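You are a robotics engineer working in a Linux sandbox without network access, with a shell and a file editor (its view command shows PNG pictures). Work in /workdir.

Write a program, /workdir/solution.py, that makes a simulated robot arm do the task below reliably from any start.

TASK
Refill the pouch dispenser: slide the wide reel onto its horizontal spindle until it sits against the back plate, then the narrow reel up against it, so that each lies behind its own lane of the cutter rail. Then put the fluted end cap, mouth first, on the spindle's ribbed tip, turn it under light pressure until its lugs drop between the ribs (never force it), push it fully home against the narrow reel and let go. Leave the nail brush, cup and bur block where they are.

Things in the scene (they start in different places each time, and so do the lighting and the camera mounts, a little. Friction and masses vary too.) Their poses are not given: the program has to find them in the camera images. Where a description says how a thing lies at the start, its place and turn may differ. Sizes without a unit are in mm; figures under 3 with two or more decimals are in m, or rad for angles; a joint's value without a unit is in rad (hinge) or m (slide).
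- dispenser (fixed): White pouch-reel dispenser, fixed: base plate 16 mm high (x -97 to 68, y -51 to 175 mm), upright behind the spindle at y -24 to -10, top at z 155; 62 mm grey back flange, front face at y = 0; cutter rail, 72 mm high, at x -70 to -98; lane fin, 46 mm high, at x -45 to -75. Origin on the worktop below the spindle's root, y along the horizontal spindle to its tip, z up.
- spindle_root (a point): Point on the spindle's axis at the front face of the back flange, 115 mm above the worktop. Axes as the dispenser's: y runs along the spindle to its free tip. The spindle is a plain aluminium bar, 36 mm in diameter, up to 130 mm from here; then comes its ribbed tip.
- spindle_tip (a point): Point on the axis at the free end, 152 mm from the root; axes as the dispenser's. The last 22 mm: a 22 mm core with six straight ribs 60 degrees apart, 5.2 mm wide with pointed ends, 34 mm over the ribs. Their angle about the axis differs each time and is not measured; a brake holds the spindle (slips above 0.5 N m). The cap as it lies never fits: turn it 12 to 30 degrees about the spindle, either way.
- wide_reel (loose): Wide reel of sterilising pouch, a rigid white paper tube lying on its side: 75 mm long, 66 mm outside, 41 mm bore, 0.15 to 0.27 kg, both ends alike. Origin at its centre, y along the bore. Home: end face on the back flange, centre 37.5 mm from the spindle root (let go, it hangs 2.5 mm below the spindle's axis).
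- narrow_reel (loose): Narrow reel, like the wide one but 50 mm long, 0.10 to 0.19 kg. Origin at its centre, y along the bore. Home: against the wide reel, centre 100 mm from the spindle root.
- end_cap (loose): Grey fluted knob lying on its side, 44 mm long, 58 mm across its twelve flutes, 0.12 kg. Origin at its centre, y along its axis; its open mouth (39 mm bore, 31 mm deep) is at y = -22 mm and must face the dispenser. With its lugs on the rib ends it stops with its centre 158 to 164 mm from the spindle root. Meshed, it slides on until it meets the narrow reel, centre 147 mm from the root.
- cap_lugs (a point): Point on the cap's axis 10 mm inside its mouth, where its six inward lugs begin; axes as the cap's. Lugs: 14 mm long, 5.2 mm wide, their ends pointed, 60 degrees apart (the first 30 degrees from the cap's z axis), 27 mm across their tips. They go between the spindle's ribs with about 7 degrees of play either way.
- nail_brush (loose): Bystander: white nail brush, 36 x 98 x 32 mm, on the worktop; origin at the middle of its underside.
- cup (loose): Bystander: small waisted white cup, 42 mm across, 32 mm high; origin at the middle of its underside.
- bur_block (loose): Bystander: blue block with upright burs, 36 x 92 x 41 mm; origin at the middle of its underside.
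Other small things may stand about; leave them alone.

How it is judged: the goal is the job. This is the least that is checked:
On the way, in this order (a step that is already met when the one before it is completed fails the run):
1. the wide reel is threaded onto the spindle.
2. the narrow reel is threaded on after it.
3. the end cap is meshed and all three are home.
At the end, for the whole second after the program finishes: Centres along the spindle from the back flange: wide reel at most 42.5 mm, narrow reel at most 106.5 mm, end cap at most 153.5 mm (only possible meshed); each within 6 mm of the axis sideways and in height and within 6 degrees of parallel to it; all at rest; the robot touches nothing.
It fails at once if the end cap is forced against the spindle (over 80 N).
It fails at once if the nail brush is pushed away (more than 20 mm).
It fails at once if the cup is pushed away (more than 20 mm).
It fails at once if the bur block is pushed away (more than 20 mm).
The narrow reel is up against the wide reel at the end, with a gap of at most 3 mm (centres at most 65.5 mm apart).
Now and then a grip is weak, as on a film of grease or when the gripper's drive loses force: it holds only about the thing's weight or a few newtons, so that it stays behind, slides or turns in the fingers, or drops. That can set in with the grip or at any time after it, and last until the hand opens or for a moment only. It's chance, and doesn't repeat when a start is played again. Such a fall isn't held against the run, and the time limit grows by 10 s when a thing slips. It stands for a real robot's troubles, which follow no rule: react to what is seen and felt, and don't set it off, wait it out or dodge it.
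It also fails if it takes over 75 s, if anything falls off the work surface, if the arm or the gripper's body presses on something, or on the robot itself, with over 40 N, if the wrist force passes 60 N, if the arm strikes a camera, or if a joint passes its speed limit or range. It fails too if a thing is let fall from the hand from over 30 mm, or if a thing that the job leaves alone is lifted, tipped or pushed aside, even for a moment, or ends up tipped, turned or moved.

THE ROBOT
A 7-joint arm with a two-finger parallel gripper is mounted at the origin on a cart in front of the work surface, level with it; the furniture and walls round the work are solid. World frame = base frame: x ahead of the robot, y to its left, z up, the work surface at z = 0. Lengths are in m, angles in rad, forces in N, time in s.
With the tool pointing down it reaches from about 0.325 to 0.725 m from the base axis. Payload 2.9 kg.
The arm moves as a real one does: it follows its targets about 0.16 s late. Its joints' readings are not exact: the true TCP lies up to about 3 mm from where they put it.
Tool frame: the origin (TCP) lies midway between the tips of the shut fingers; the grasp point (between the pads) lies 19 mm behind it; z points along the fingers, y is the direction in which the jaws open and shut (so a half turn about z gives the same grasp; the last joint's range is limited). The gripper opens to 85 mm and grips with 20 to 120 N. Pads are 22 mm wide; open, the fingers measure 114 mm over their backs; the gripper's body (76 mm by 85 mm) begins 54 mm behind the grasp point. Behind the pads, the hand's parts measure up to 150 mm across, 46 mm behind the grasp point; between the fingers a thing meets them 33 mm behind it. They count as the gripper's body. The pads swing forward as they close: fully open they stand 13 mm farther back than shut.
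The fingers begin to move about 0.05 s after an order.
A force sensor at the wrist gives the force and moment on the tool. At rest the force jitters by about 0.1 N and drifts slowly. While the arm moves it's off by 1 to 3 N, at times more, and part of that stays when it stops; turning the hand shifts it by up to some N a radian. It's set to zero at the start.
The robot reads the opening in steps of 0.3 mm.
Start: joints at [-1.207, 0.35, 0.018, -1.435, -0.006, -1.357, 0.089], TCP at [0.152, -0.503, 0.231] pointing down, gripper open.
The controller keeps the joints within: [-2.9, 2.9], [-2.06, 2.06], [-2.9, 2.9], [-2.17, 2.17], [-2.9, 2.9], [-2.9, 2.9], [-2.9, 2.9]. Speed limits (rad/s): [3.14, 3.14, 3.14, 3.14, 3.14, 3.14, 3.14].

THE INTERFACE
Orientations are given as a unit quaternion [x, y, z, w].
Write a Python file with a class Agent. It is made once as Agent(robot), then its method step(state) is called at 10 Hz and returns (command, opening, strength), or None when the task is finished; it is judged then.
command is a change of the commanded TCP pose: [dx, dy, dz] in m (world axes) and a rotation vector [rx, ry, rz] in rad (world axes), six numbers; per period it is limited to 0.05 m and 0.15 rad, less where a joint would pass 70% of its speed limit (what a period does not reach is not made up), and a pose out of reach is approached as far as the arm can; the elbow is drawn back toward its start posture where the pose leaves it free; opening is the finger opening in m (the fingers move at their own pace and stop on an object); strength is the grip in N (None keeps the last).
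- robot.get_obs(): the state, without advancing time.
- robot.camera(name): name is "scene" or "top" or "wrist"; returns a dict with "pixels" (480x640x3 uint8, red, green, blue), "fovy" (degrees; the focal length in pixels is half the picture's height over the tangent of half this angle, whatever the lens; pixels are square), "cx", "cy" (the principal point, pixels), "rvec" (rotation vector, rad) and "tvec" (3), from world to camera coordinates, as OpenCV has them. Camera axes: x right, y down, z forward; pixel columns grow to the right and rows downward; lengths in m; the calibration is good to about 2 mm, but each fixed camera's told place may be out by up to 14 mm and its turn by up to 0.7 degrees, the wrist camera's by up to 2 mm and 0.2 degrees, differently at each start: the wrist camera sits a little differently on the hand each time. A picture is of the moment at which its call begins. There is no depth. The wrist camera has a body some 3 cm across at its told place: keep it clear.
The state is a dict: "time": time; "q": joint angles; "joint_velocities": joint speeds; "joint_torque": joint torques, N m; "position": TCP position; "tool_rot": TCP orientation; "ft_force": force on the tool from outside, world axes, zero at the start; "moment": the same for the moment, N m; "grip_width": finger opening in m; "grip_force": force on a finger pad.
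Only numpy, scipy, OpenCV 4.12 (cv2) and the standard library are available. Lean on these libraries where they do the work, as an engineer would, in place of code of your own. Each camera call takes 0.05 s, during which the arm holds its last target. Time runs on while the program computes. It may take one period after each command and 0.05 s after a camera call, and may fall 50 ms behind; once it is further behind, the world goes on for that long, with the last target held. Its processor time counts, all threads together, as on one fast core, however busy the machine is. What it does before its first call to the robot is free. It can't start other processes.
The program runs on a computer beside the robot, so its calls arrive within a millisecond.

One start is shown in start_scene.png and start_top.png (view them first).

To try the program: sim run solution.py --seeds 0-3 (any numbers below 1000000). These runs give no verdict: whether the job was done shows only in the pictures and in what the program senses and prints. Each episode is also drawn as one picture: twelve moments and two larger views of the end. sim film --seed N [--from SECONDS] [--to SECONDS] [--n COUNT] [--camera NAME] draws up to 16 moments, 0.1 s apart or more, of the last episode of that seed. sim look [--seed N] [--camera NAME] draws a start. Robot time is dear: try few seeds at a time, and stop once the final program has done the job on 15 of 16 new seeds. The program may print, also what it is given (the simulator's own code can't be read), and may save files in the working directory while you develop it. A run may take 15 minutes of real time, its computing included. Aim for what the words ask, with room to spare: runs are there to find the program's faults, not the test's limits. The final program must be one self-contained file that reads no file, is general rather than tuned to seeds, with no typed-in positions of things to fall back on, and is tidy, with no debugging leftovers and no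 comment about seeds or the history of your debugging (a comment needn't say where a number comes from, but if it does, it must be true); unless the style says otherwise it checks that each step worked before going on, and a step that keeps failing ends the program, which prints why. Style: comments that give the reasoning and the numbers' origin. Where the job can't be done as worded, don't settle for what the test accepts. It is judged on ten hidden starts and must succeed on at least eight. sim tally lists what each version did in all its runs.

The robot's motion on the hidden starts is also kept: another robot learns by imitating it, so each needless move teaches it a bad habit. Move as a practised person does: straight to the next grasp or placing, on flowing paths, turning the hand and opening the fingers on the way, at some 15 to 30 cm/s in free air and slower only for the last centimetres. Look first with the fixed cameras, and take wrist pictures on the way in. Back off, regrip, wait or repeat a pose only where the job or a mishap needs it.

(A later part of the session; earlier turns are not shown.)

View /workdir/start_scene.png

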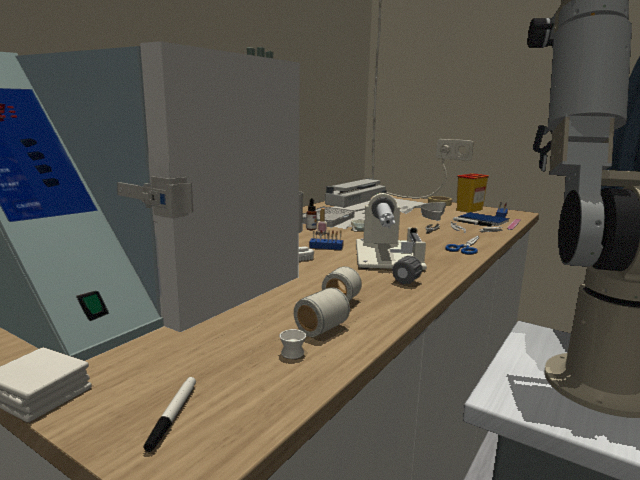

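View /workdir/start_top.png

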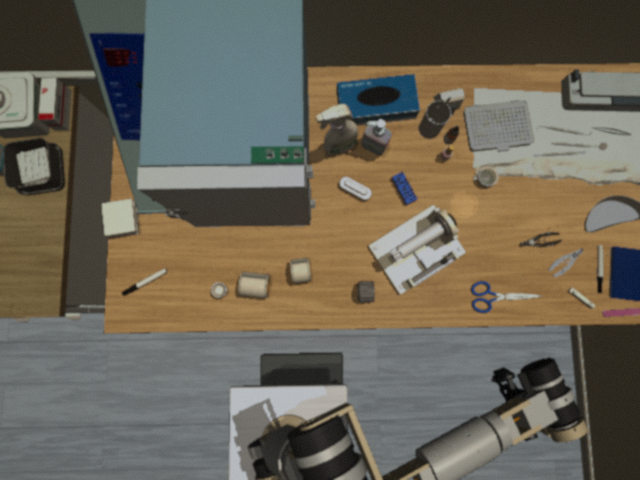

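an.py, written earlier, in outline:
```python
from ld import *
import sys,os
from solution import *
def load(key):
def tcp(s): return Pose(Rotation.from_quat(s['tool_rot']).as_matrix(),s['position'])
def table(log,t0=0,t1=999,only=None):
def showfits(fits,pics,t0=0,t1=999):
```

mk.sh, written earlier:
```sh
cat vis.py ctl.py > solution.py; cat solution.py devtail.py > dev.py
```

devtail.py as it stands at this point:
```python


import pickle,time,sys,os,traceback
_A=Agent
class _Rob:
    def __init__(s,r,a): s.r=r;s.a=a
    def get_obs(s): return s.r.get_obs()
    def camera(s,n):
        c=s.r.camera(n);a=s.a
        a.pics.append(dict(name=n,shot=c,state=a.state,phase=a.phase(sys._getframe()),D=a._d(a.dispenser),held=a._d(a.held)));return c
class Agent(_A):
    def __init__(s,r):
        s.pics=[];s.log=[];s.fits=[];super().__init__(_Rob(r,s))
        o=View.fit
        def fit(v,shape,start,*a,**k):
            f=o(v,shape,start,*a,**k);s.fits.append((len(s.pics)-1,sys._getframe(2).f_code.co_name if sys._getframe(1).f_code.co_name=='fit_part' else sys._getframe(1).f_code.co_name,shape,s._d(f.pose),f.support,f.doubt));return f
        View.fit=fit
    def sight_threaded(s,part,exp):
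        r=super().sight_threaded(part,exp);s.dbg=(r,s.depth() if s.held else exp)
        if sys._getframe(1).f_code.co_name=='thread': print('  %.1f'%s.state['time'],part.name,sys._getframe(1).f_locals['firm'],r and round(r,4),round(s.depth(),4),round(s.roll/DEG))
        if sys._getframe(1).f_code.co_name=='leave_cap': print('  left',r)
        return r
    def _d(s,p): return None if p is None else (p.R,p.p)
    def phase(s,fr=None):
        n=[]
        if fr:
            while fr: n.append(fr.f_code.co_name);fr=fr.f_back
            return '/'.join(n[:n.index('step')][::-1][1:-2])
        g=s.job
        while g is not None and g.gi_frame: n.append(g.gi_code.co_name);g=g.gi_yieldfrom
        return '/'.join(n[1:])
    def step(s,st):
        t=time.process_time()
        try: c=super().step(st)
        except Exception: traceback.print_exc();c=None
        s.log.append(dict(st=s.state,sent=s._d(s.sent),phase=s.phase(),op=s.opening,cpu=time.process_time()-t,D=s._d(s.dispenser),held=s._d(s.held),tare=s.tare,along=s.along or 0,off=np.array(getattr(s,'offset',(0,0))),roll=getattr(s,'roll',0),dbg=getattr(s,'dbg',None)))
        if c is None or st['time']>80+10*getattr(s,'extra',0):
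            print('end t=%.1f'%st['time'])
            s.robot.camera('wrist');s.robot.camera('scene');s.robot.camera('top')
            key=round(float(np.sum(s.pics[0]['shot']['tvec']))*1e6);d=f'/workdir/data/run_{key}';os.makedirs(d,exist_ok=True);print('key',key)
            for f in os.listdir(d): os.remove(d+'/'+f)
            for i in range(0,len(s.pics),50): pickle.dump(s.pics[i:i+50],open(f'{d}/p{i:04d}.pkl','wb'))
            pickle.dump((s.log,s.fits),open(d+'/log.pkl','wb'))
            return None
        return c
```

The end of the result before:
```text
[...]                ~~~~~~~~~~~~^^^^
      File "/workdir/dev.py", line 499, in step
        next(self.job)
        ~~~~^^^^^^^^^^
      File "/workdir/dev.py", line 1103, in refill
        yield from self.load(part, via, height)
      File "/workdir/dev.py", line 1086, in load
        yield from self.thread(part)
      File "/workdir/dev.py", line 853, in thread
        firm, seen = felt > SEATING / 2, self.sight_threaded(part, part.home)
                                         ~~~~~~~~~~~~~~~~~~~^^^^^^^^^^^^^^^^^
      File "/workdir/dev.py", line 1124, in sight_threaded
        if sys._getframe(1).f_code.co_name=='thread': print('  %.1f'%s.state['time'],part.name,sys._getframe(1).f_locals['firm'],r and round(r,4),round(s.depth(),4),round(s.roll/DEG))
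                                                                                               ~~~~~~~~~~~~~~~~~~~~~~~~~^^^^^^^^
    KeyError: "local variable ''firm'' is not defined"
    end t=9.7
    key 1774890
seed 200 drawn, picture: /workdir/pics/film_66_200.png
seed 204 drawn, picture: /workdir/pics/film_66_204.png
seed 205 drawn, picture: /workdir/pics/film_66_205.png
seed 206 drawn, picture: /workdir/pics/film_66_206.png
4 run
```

```bash
cd /workdir && sed -i "s/sys._getframe(1).f_locals\['firm'\]/round(sys._getframe(1).f_locals.get('felt',-1),1)/" devtail.py && sh mk.sh && sim run dev.py --seeds 200 | tee /tmp/o; grep -q Traceback /tmp/o || sim run dev.py --seeds 204-207
```

```text
seed 200: ran (29.88 s, 0.08 s of it while the program computed)
  peaks (forces smoothed over 0.04 s; joint_speed as a share of its limit): {'wrist_N': 17.38, 'joint_speed': 0.4}
  printed:
      8.9 wide reel 12.1 0.0385 0.0383 0
      18.1 narrow reel 12.7 0.1005 0.1004 0
      27.6 end cap 13.1 0.1512 0.1465 -29
      left 0.14925
    end t=28.4
    key 1756487
seed 200 drawn, picture: /workdir/pics/film_67_200.png
1 run
seed 204: ran (32.42 s, 0.17 s of it while the program computed)
  peaks (forces smoothed over 0.04 s; joint_speed as a share of its limit): {'wrist_N': 19.0, 'joint_speed': 0.36}
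  printed:
      10.4 wide reel 12.9 0.037 0.0372 0
      18.6 narrow reel 12.4 0.099 0.0996 0
      30.1 end cap 12.2 0.1497 0.1449 -43
      left None
    end t=30.9
    key 1767950
seed 205: ran (31.34 s, 0.09 s of it while the program computed)
  peaks (forces smoothed over 0.04 s; joint_speed as a share of its limit): {'wrist_N': 17.99, 'joint_speed': 0.42}
  printed:
      10.1 wide reel 2.8 0.037 0.0316 0
      17.7 narrow reel 12.5 0.0993 0.0994 0
      29.0 end cap 13.6 0.1502 0.1451 -42
      left None
    end t=29.8
    key 1788159
seed 206: ran (28.2 s, 0.1 s of it while the program computed)
  peaks (forces smoothed over 0.04 s; joint_speed as a share of its limit): {'wrist_N': 16.53, 'joint_speed': 0.33}
  printed:
      9.8 wide reel 14.0 0.0372 0.0376 0
      17.3 narrow reel 13.4 0.0993 0.0999 0
      25.9 end cap 13.4 0.1502 0.1459 -27
      left 0.149
    end t=26.7
    key 1774890
seed 207: ran (31.74 s, 0.09 s of it while the program computed)
  peaks (forces smoothed over 0.04 s; joint_speed as a share of its limit): {'wrist_N': 18.97, 'joint_speed': 0.4}
  printed:
      10.1 wide reel 12.3 0.0375 0.0374 0
      18.1 narrow reel 13.2 0.0998 0.0995 0
      29.4 end cap 15.3 0.1502 0.145 -45
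      left None
    end t=30.2
    key 1803315
seed 204 drawn, picture: /workdir/pics/film_71_204.png
seed 205 drawn, picture: /workdir/pics/film_71_205.png
seed 206 drawn, picture: /workdir/pics/film_71_206.png
seed 207 drawn, picture: /workdir/pics/film_71_207.png
4 run
```

```bash
cd /workdir && sim run solution.py --seeds 208-211; cat > ends.py <<'E'
import sys,glob,os,cv2,numpy as np
o=[]
for s in sys.argv[1:]:
    f=max(glob.glob(f'pics/film_*_{s}.png'),key=os.path.getmtime);im=cv2.imread(f)
    e=np.hstack([im[675:,:600],cv2.resize(im[775:1025,760:1093],(600,450),interpolation=cv2.INTER_CUBIC)]);e=cv2.resize(e,None,fx=.7,fy=.7,interpolation=cv2.INTER_AREA);cv2.putText(e,s,(330,30),0,.8,(0,0,255),2);o.append(e)
cv2.imwrite('pics/a.png',np.vstack([np.hstack(o[i:i+2]) for i in range(0,len(o),2)]))
E
python ends.py 204 205 206 207 208 209 210 211
```

View /workdir/pics/a.png

```text
seed 208: ran (30.1 s, 0.1 s of it while the program computed)
  peaks (forces smoothed over 0.04 s; joint_speed as a share of its limit): {'wrist_N': 18.21, 'joint_speed': 0.38}
seed 209: ran (30.91 s, 0.11 s of it while the program computed)
  peaks (forces smoothed over 0.04 s; joint_speed as a share of its limit): {'wrist_N': 18.91, 'joint_speed': 0.34}
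seed 210: ran (30.25 s, 0.1 s of it while the program computed)
  peaks (forces smoothed over 0.04 s; joint_speed as a share of its limit): {'wrist_N': 17.29, 'joint_speed': 0.41}
seed 211: ran (31.34 s, 0.09 s of it while the program computed)
  peaks (forces smoothed over 0.04 s; joint_speed as a share of its limit): {'wrist_N': 17.43, 'joint_speed': 0.41}
seed 208 drawn, picture: /workdir/pics/film_75_208.png
seed 209 drawn, picture: /workdir/pics/film_75_209.png
seed 210 drawn, picture: /workdir/pics/film_75_210.png
seed 211 drawn, picture: /workdir/pics/film_75_211.png
4 run
```

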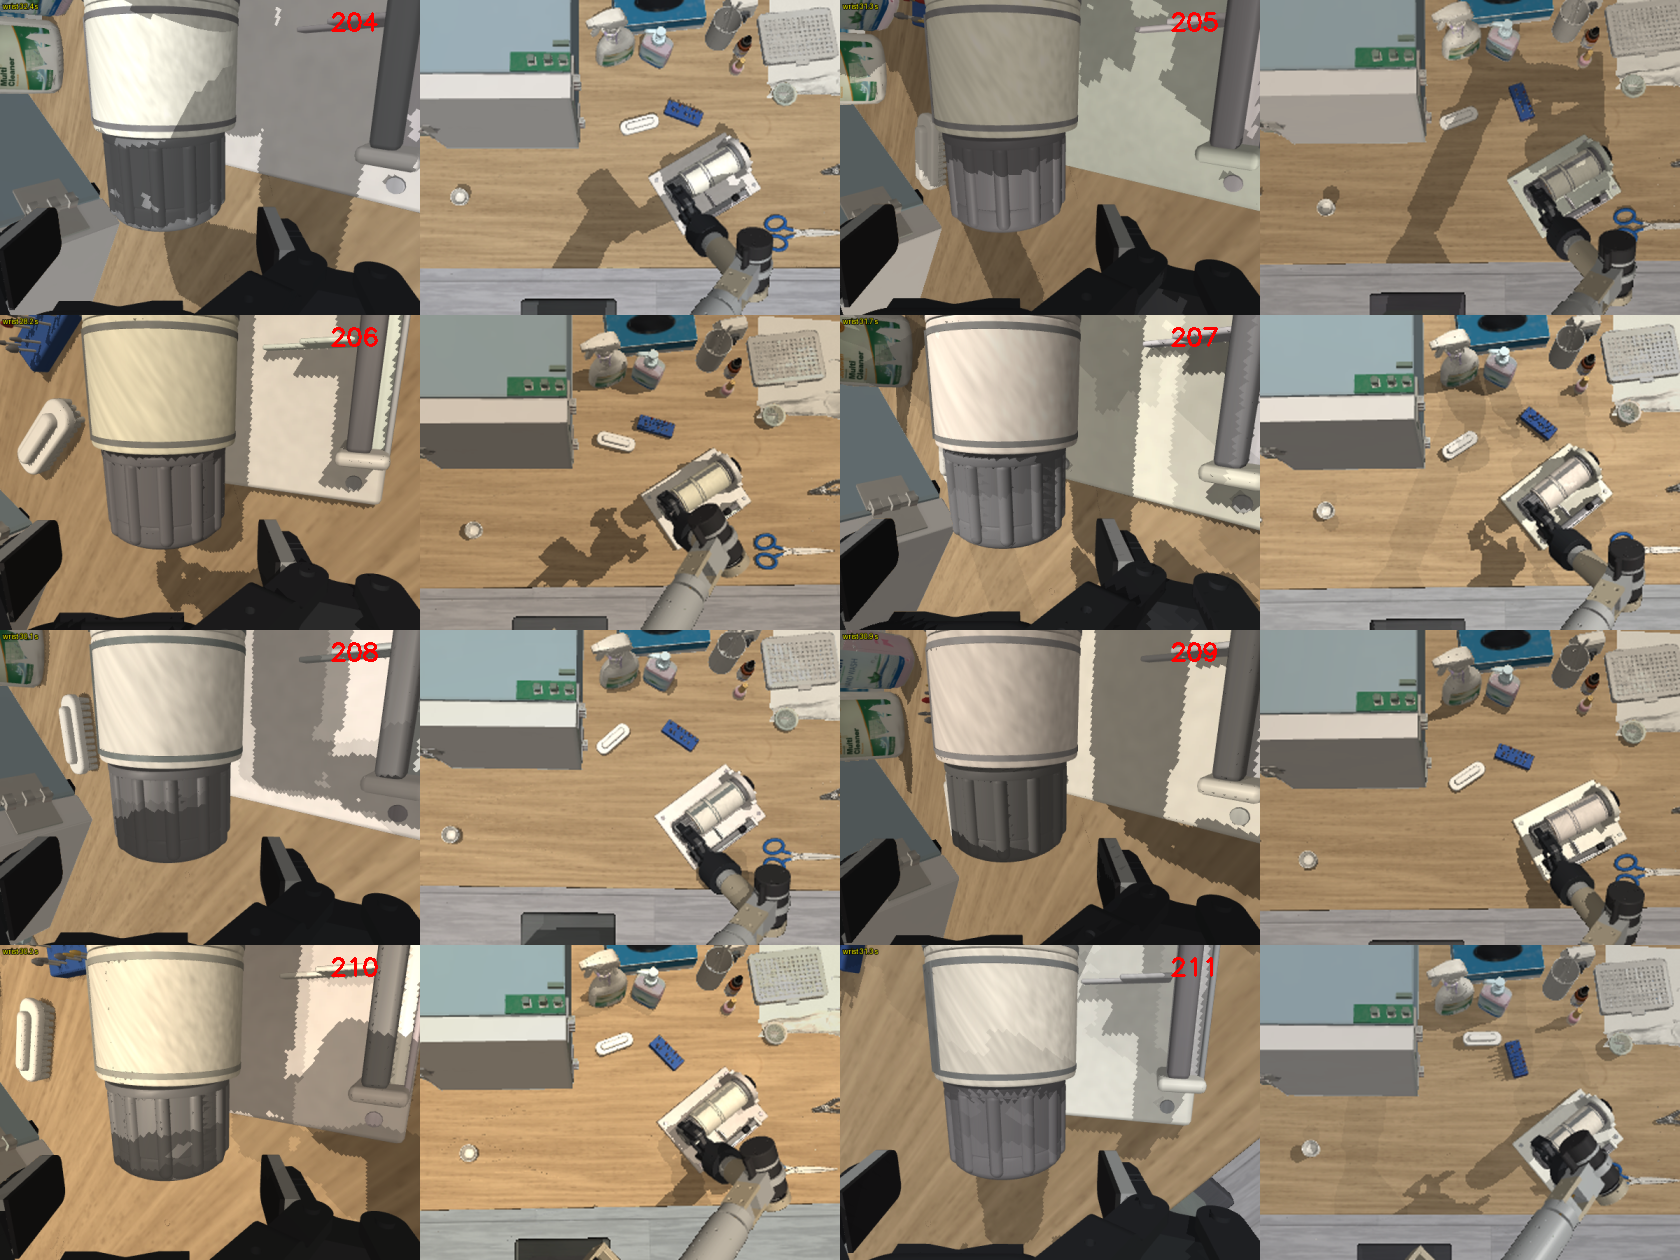

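```bash
cd /workdir && sim run solution.py --seeds 212-215 | grep -v drawn; sim run solution.py --seeds 216-219 | grep -v drawn; python ends.py 212 213 214 215 216 217 218 219
```

View /workdir/pics/a.png

```text
seed 212: ran (28.1 s, 0.1 s of it while the program computed)
  peaks (forces smoothed over 0.04 s; joint_speed as a share of its limit): {'wrist_N': 16.66, 'joint_speed': 0.35}
seed 213: ran (31.05 s, 0.1 s of it while the program computed)
  peaks (forces smoothed over 0.04 s; joint_speed as a share of its limit): {'wrist_N': 19.41, 'joint_speed': 0.38}
seed 214: ran (31.65 s, 0.1 s of it while the program computed)
  peaks (forces smoothed over 0.04 s; joint_speed as a share of its limit): {'wrist_N': 19.75, 'joint_speed': 0.42}
seed 215: ran (32.52 s, 0.12 s of it while the program computed)
  peaks (forces smoothed over 0.04 s; joint_speed as a share of its limit): {'wrist_N': 24.1, 'joint_speed': 0.41}
4 run
seed 216: ran (30.04 s, 0.09 s of it while the program computed)
  peaks (forces smoothed over 0.04 s; joint_speed as a share of its limit): {'wrist_N': 16.49, 'joint_speed': 0.38}
seed 217: ran (30.14 s, 0.09 s of it while the program computed)
  peaks (forces smoothed over 0.04 s; joint_speed as a share of its limit): {'wrist_N': 18.51, 'joint_speed': 0.34}
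seed 218: ran (31.06 s, 0.11 s of it while the program computed)
  peaks (forces smoothed over 0.04 s; joint_speed as a share of its limit): {'wrist_N': 18.04, 'joint_speed': 0.42}
seed 219: ran (35.07 s, 0.12 s of it while the program computed)
  peaks (forces smoothed over 0.04 s; joint_speed as a share of its limit): {'wrist_N': 23.47, 'joint_speed': 0.41}
4 run
```

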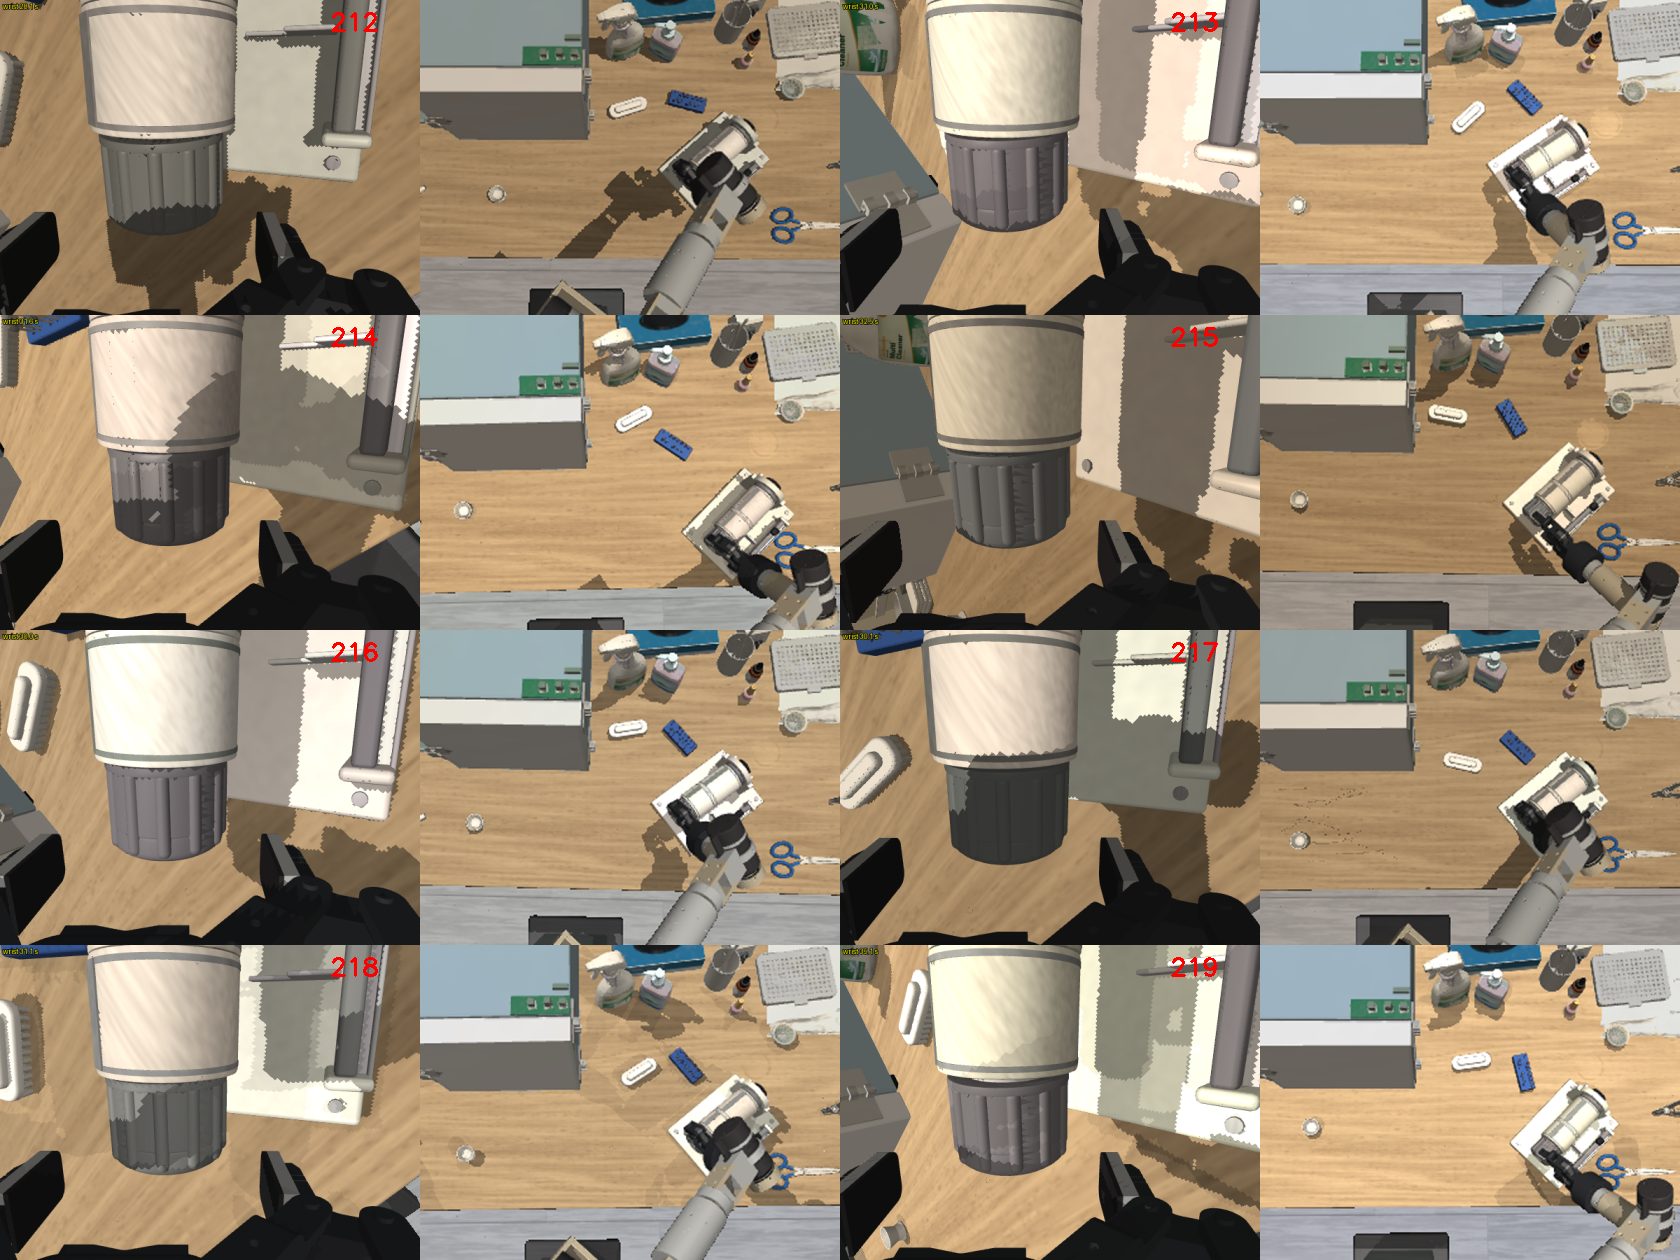

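```bash
cd /workdir && sim film --seed 219 --from 25 --to 35 --n 16 --camera wrist; python -c "
import cv2,glob,os,numpy as np
o=[cv2.resize(cv2.imread(max(glob.glob(f'pics/film_*_{s}.png'),key=os.path.getmtime) if s!=219 else sorted(glob.glob('pics/film_*_219.png'),key=os.path.getmtime)[0])[775:1025,90:390],None,fx=2,fy=2,interpolation=cv2.INTER_CUBIC) for s in (219,213,215)]
cv2.imwrite('pics/a.png',np.hstack(o))"; ls -t pics | head -3
```

View /workdir/pics/a.png

```text
picture: /workdir/pics/part_2_219.png
a.png
part_2_219.png
film_83_219.png
```

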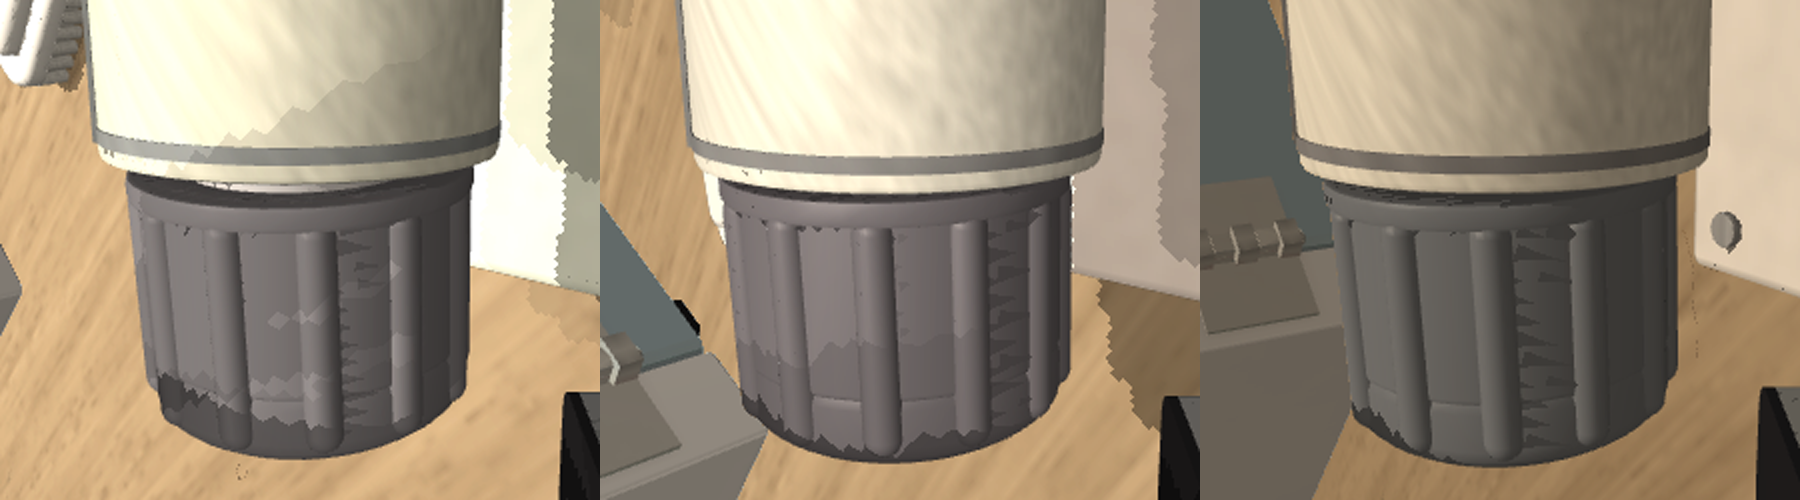

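View /workdir/pics/part_2_219.png

```bash
cd /workdir && python -c "
from an import *
for key in (1767950,1788159,1803315,1774890,1756487):
  log,fits,pics=load(key);T=[l['st']['time'] for l in log if 'open_hand' in l['phase']][-1]
  table(log,T-1.1,T-.1);print()
"|cut -c1-110
```

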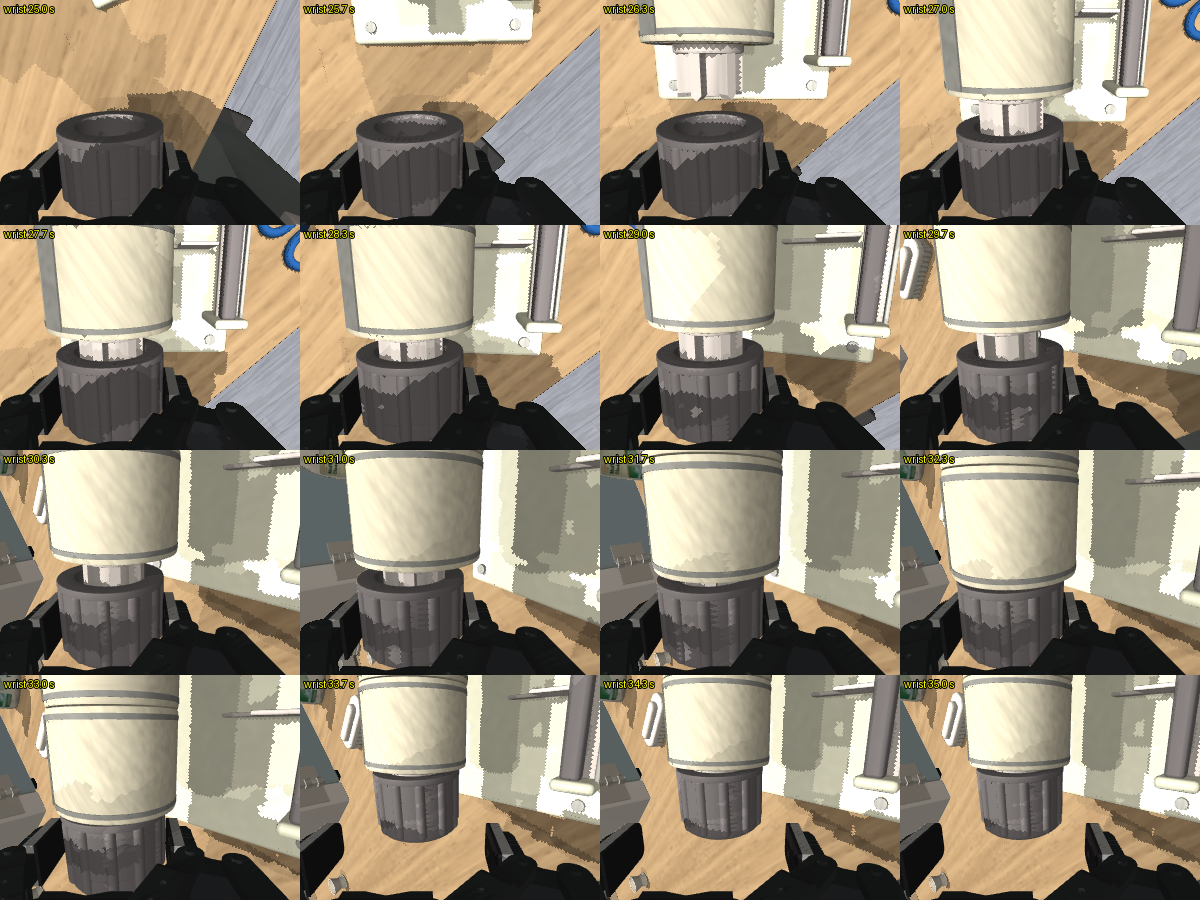

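```text
29.10 load/thread/push       p   -3.3  152.7  116.3 cmd  149.0 off -1.7  1.7 roll -43.3 F  -0.2  -0.2   0.3 w 
29.20 load/thread/push       p   -2.6  152.2  116.7 cmd  147.4 off -1.7  1.7 roll -43.3 F  -0.2   0.1   0.5 w 
29.30 load/thread/push       p   -2.4  150.1  117.5 cmd  146.2 off -1.7  1.7 roll -43.3 F  -0.2   0.1   0.6 w 
29.40 load/thread/push       p   -2.2  148.4  118.4 cmd  145.0 off -1.7  1.7 roll -43.3 F   0.6   1.9  -2.5 w 
29.50 load/thread/push       p   -2.1  147.9  118.5 cmd  143.8 off -1.7  1.6 roll -43.3 F   0.5   2.6  -3.2 w 
29.60 load/thread/push       p   -1.9  146.3  118.4 cmd  142.6 off -1.7  1.6 roll -43.3 F   0.1   2.2  -1.9 w 
29.70 load/thread/push       p   -2.1  145.1  118.3 cmd  141.4 off -1.7  1.6 roll -43.3 F  -0.9   2.8   0.1 w 
29.80 load/thread/push       p   -1.8  145.0  117.9 cmd  140.2 off -1.8  1.7 roll -43.3 F  -2.3   6.9   3.3 w 
29.90 load/thread/push       p   -1.6  145.0  117.5 cmd  139.0 off -1.8  1.8 roll -43.3 F  -2.8   9.6   4.5 w 

28.09 load/thread/push       p   -2.4  149.8  118.3 cmd  145.8 off -2.0  1.9 roll -44.1 F  -1.6   5.9  -3.4 w 
28.19 load/thread/push       p   -2.2  149.5  118.1 cmd  145.7 off -2.1  1.9 roll -41.5 F  -2.1   4.9  -0.3 w 
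28.29 load/thread/push       p   -3.7  145.5  116.9 cmd  144.5 off -2.1  1.9 roll -41.5 F  -0.2   0.4   0.2 w 
28.39 load/thread/push       p   -3.1  145.5  116.3 cmd  143.3 off -2.1  1.9 roll -41.5 F  -0.3   0.4   0.8 w 
28.49 load/thread/push       p   -0.8  146.0  116.1 cmd  142.1 off -2.1  1.9 roll -41.5 F  -2.2   0.7  -0.7 w 
28.59 load/thread/push       p   -1.3  145.2  116.5 cmd  140.9 off -2.1  1.9 roll -41.5 F  -0.4   1.9   0.6 w 
28.69 load/thread/push       p   -1.1  145.3  116.6 cmd  139.7 off -2.1  1.9 roll -41.5 F  -1.0   2.6  -0.9 w 
28.79 load/thread/push       p   -1.2  145.2  117.0 cmd  138.5 off -2.1  1.9 roll -41.5 F  -1.3   6.3  -2.4 w 
28.89 load/thread/push       p   -1.3  145.1  117.1 cmd  137.3 off -2.1  1.8 roll -41.5 F  -0.9  11.3  -3.1 w 
29.04 load/open_hand/wait    p   11.3  148.4  102.9 cmd  137.3 off -2.1  1.8 roll -41.5 F  -1.8  14.8  -4.1 w 

28.49 load/thread/push       p   -2.7  153.9  117.8 cmd  148.3 off -2.0  3.2 roll -45.4 F  -1.1   2.3  -3.0 w 
28.59 load/thread/push       p   -2.5  152.7  117.7 cmd  147.1 off -2.0  3.1 roll -45.4 F  -1.6   2.4  -3.0 w 
28.69 load/thread/push       p   -2.6  150.7  117.8 cmd  145.9 off -2.0  3.0 roll -45.4 F  -1.3   2.7  -3.5 w 
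28.79 load/thread/push       p   -2.6  149.1  117.8 cmd  144.7 off -2.0  2.9 roll -45.4 F  -1.5   3.3  -3.9 w 
28.89 load/thread/push       p   -2.5  147.7  117.8 cmd  143.5 off -2.0  2.7 roll -45.4 F  -1.7   3.8  -4.6 w 
28.99 load/thread/push       p   -2.5  146.4  117.8 cmd  142.3 off -2.1  2.5 roll -45.4 F  -2.0   4.3  -5.1 w 
29.09 load/thread/push       p   -2.5  145.8  117.9 cmd  141.1 off -2.1  2.3 roll -45.4 F  -2.0   5.0  -6.1 w 
29.19 load/thread/push       p   -2.5  145.1  117.9 cmd  139.9 off -2.2  2.2 roll -45.4 F  -2.9   7.9  -4.7 w 
29.29 load/thread/push       p   -2.5  145.1  117.8 cmd  138.7 off -2.3  2.1 roll -45.4 F  -4.5  11.9  -1.6 w 

24.95 load/thread/mesh       p   -0.3  153.9  116.8 cmd  150.2 off -0.5  1.1 roll -26.8 F   0.8   0.8   0.3 w 
25.05 load/thread/push       p   -0.0  153.0  116.6 cmd  147.9 off -0.5  1.1 roll -26.8 F   0.4   0.9   0.5 w 
25.15 load/thread/push       p   -0.1  151.6  116.5 cmd  146.7 off -0.5  1.1 roll -26.8 F   0.5   1.0   0.6 w 
25.25 load/thread/push       p   -0.1  149.7  116.5 cmd  145.5 off -0.5  1.1 roll -26.8 F   0.6   1.2   0.7 w 
25.35 load/thread/push       p   -0.1  148.2  116.5 cmd  144.3 off -0.5  1.1 roll -26.8 F   0.5   1.1   0.5 w 
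25.45 load/thread/push       p   -0.2  146.8  116.5 cmd  143.1 off -0.5  1.1 roll -26.8 F   0.7   1.0   0.2 w 
25.55 load/thread/push       p   -0.3  146.1  116.3 cmd  141.9 off -0.5  1.1 roll -26.8 F   0.7   2.7   0.9 w 
25.65 load/thread/push       p   -0.1  145.9  116.1 cmd  140.7 off -0.5  1.2 roll -26.8 F  -1.1   6.3   3.6 w 
25.75 load/thread/push       p   -0.1  145.9  116.0 cmd  139.5 off -0.6  1.4 roll -26.8 F  -2.4  10.1   6.3 w 
25.90 load/open_hand/wait    p    8.9  148.9   98.3 cmd  139.5 off -0.6  1.4 roll -26.8 F  -4.5  14.7   9.1 w 

26.63 load/thread/push       p   -1.0  153.2  118.0 cmd  151.4 off -0.9  1.2 roll -28.7 F   0.5   0.6  -3.5 w 
26.73 load/thread/push       p   -1.2  152.6  118.1 cmd  148.6 off -0.9  1.1 roll -28.7 F   0.8   1.6  -3.0 w 
26.83 load/thread/push       p   -1.2  152.2  118.5 cmd  147.2 off -0.9  1.0 roll -28.7 F  -0.1   3.5  -4.2 w 
26.93 load/thread/push       p   -2.0  150.6  117.6 cmd  146.0 off -0.9  1.0 roll -28.7 F  -0.0   1.0   0.2 w 
27.03 load/thread/push       p   -2.5  148.6  116.7 cmd  144.8 off -0.9  1.0 roll -28.7 F   0.5   0.5  -0.0 w 
27.13 load/thread/push       p   -2.3  147.0  116.5 cmd  143.6 off -0.9  1.0 roll -28.7 F  -0.2   2.1   1.3 w 
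27.23 load/thread/push       p   -1.6  146.9  116.0 cmd  142.4 off -0.9  1.0 roll -28.7 F  -0.7   4.1   1.0 w 
27.33 load/thread/push       p   -1.3  146.7  115.6 cmd  141.2 off -0.9  1.1 roll -28.7 F  -2.3   7.0   2.8 w 
27.43 load/thread/push       p   -1.1  146.6  115.5 cmd  140.0 off -1.1  1.3 roll -28.7 F  -4.1  10.2   5.0 w
```

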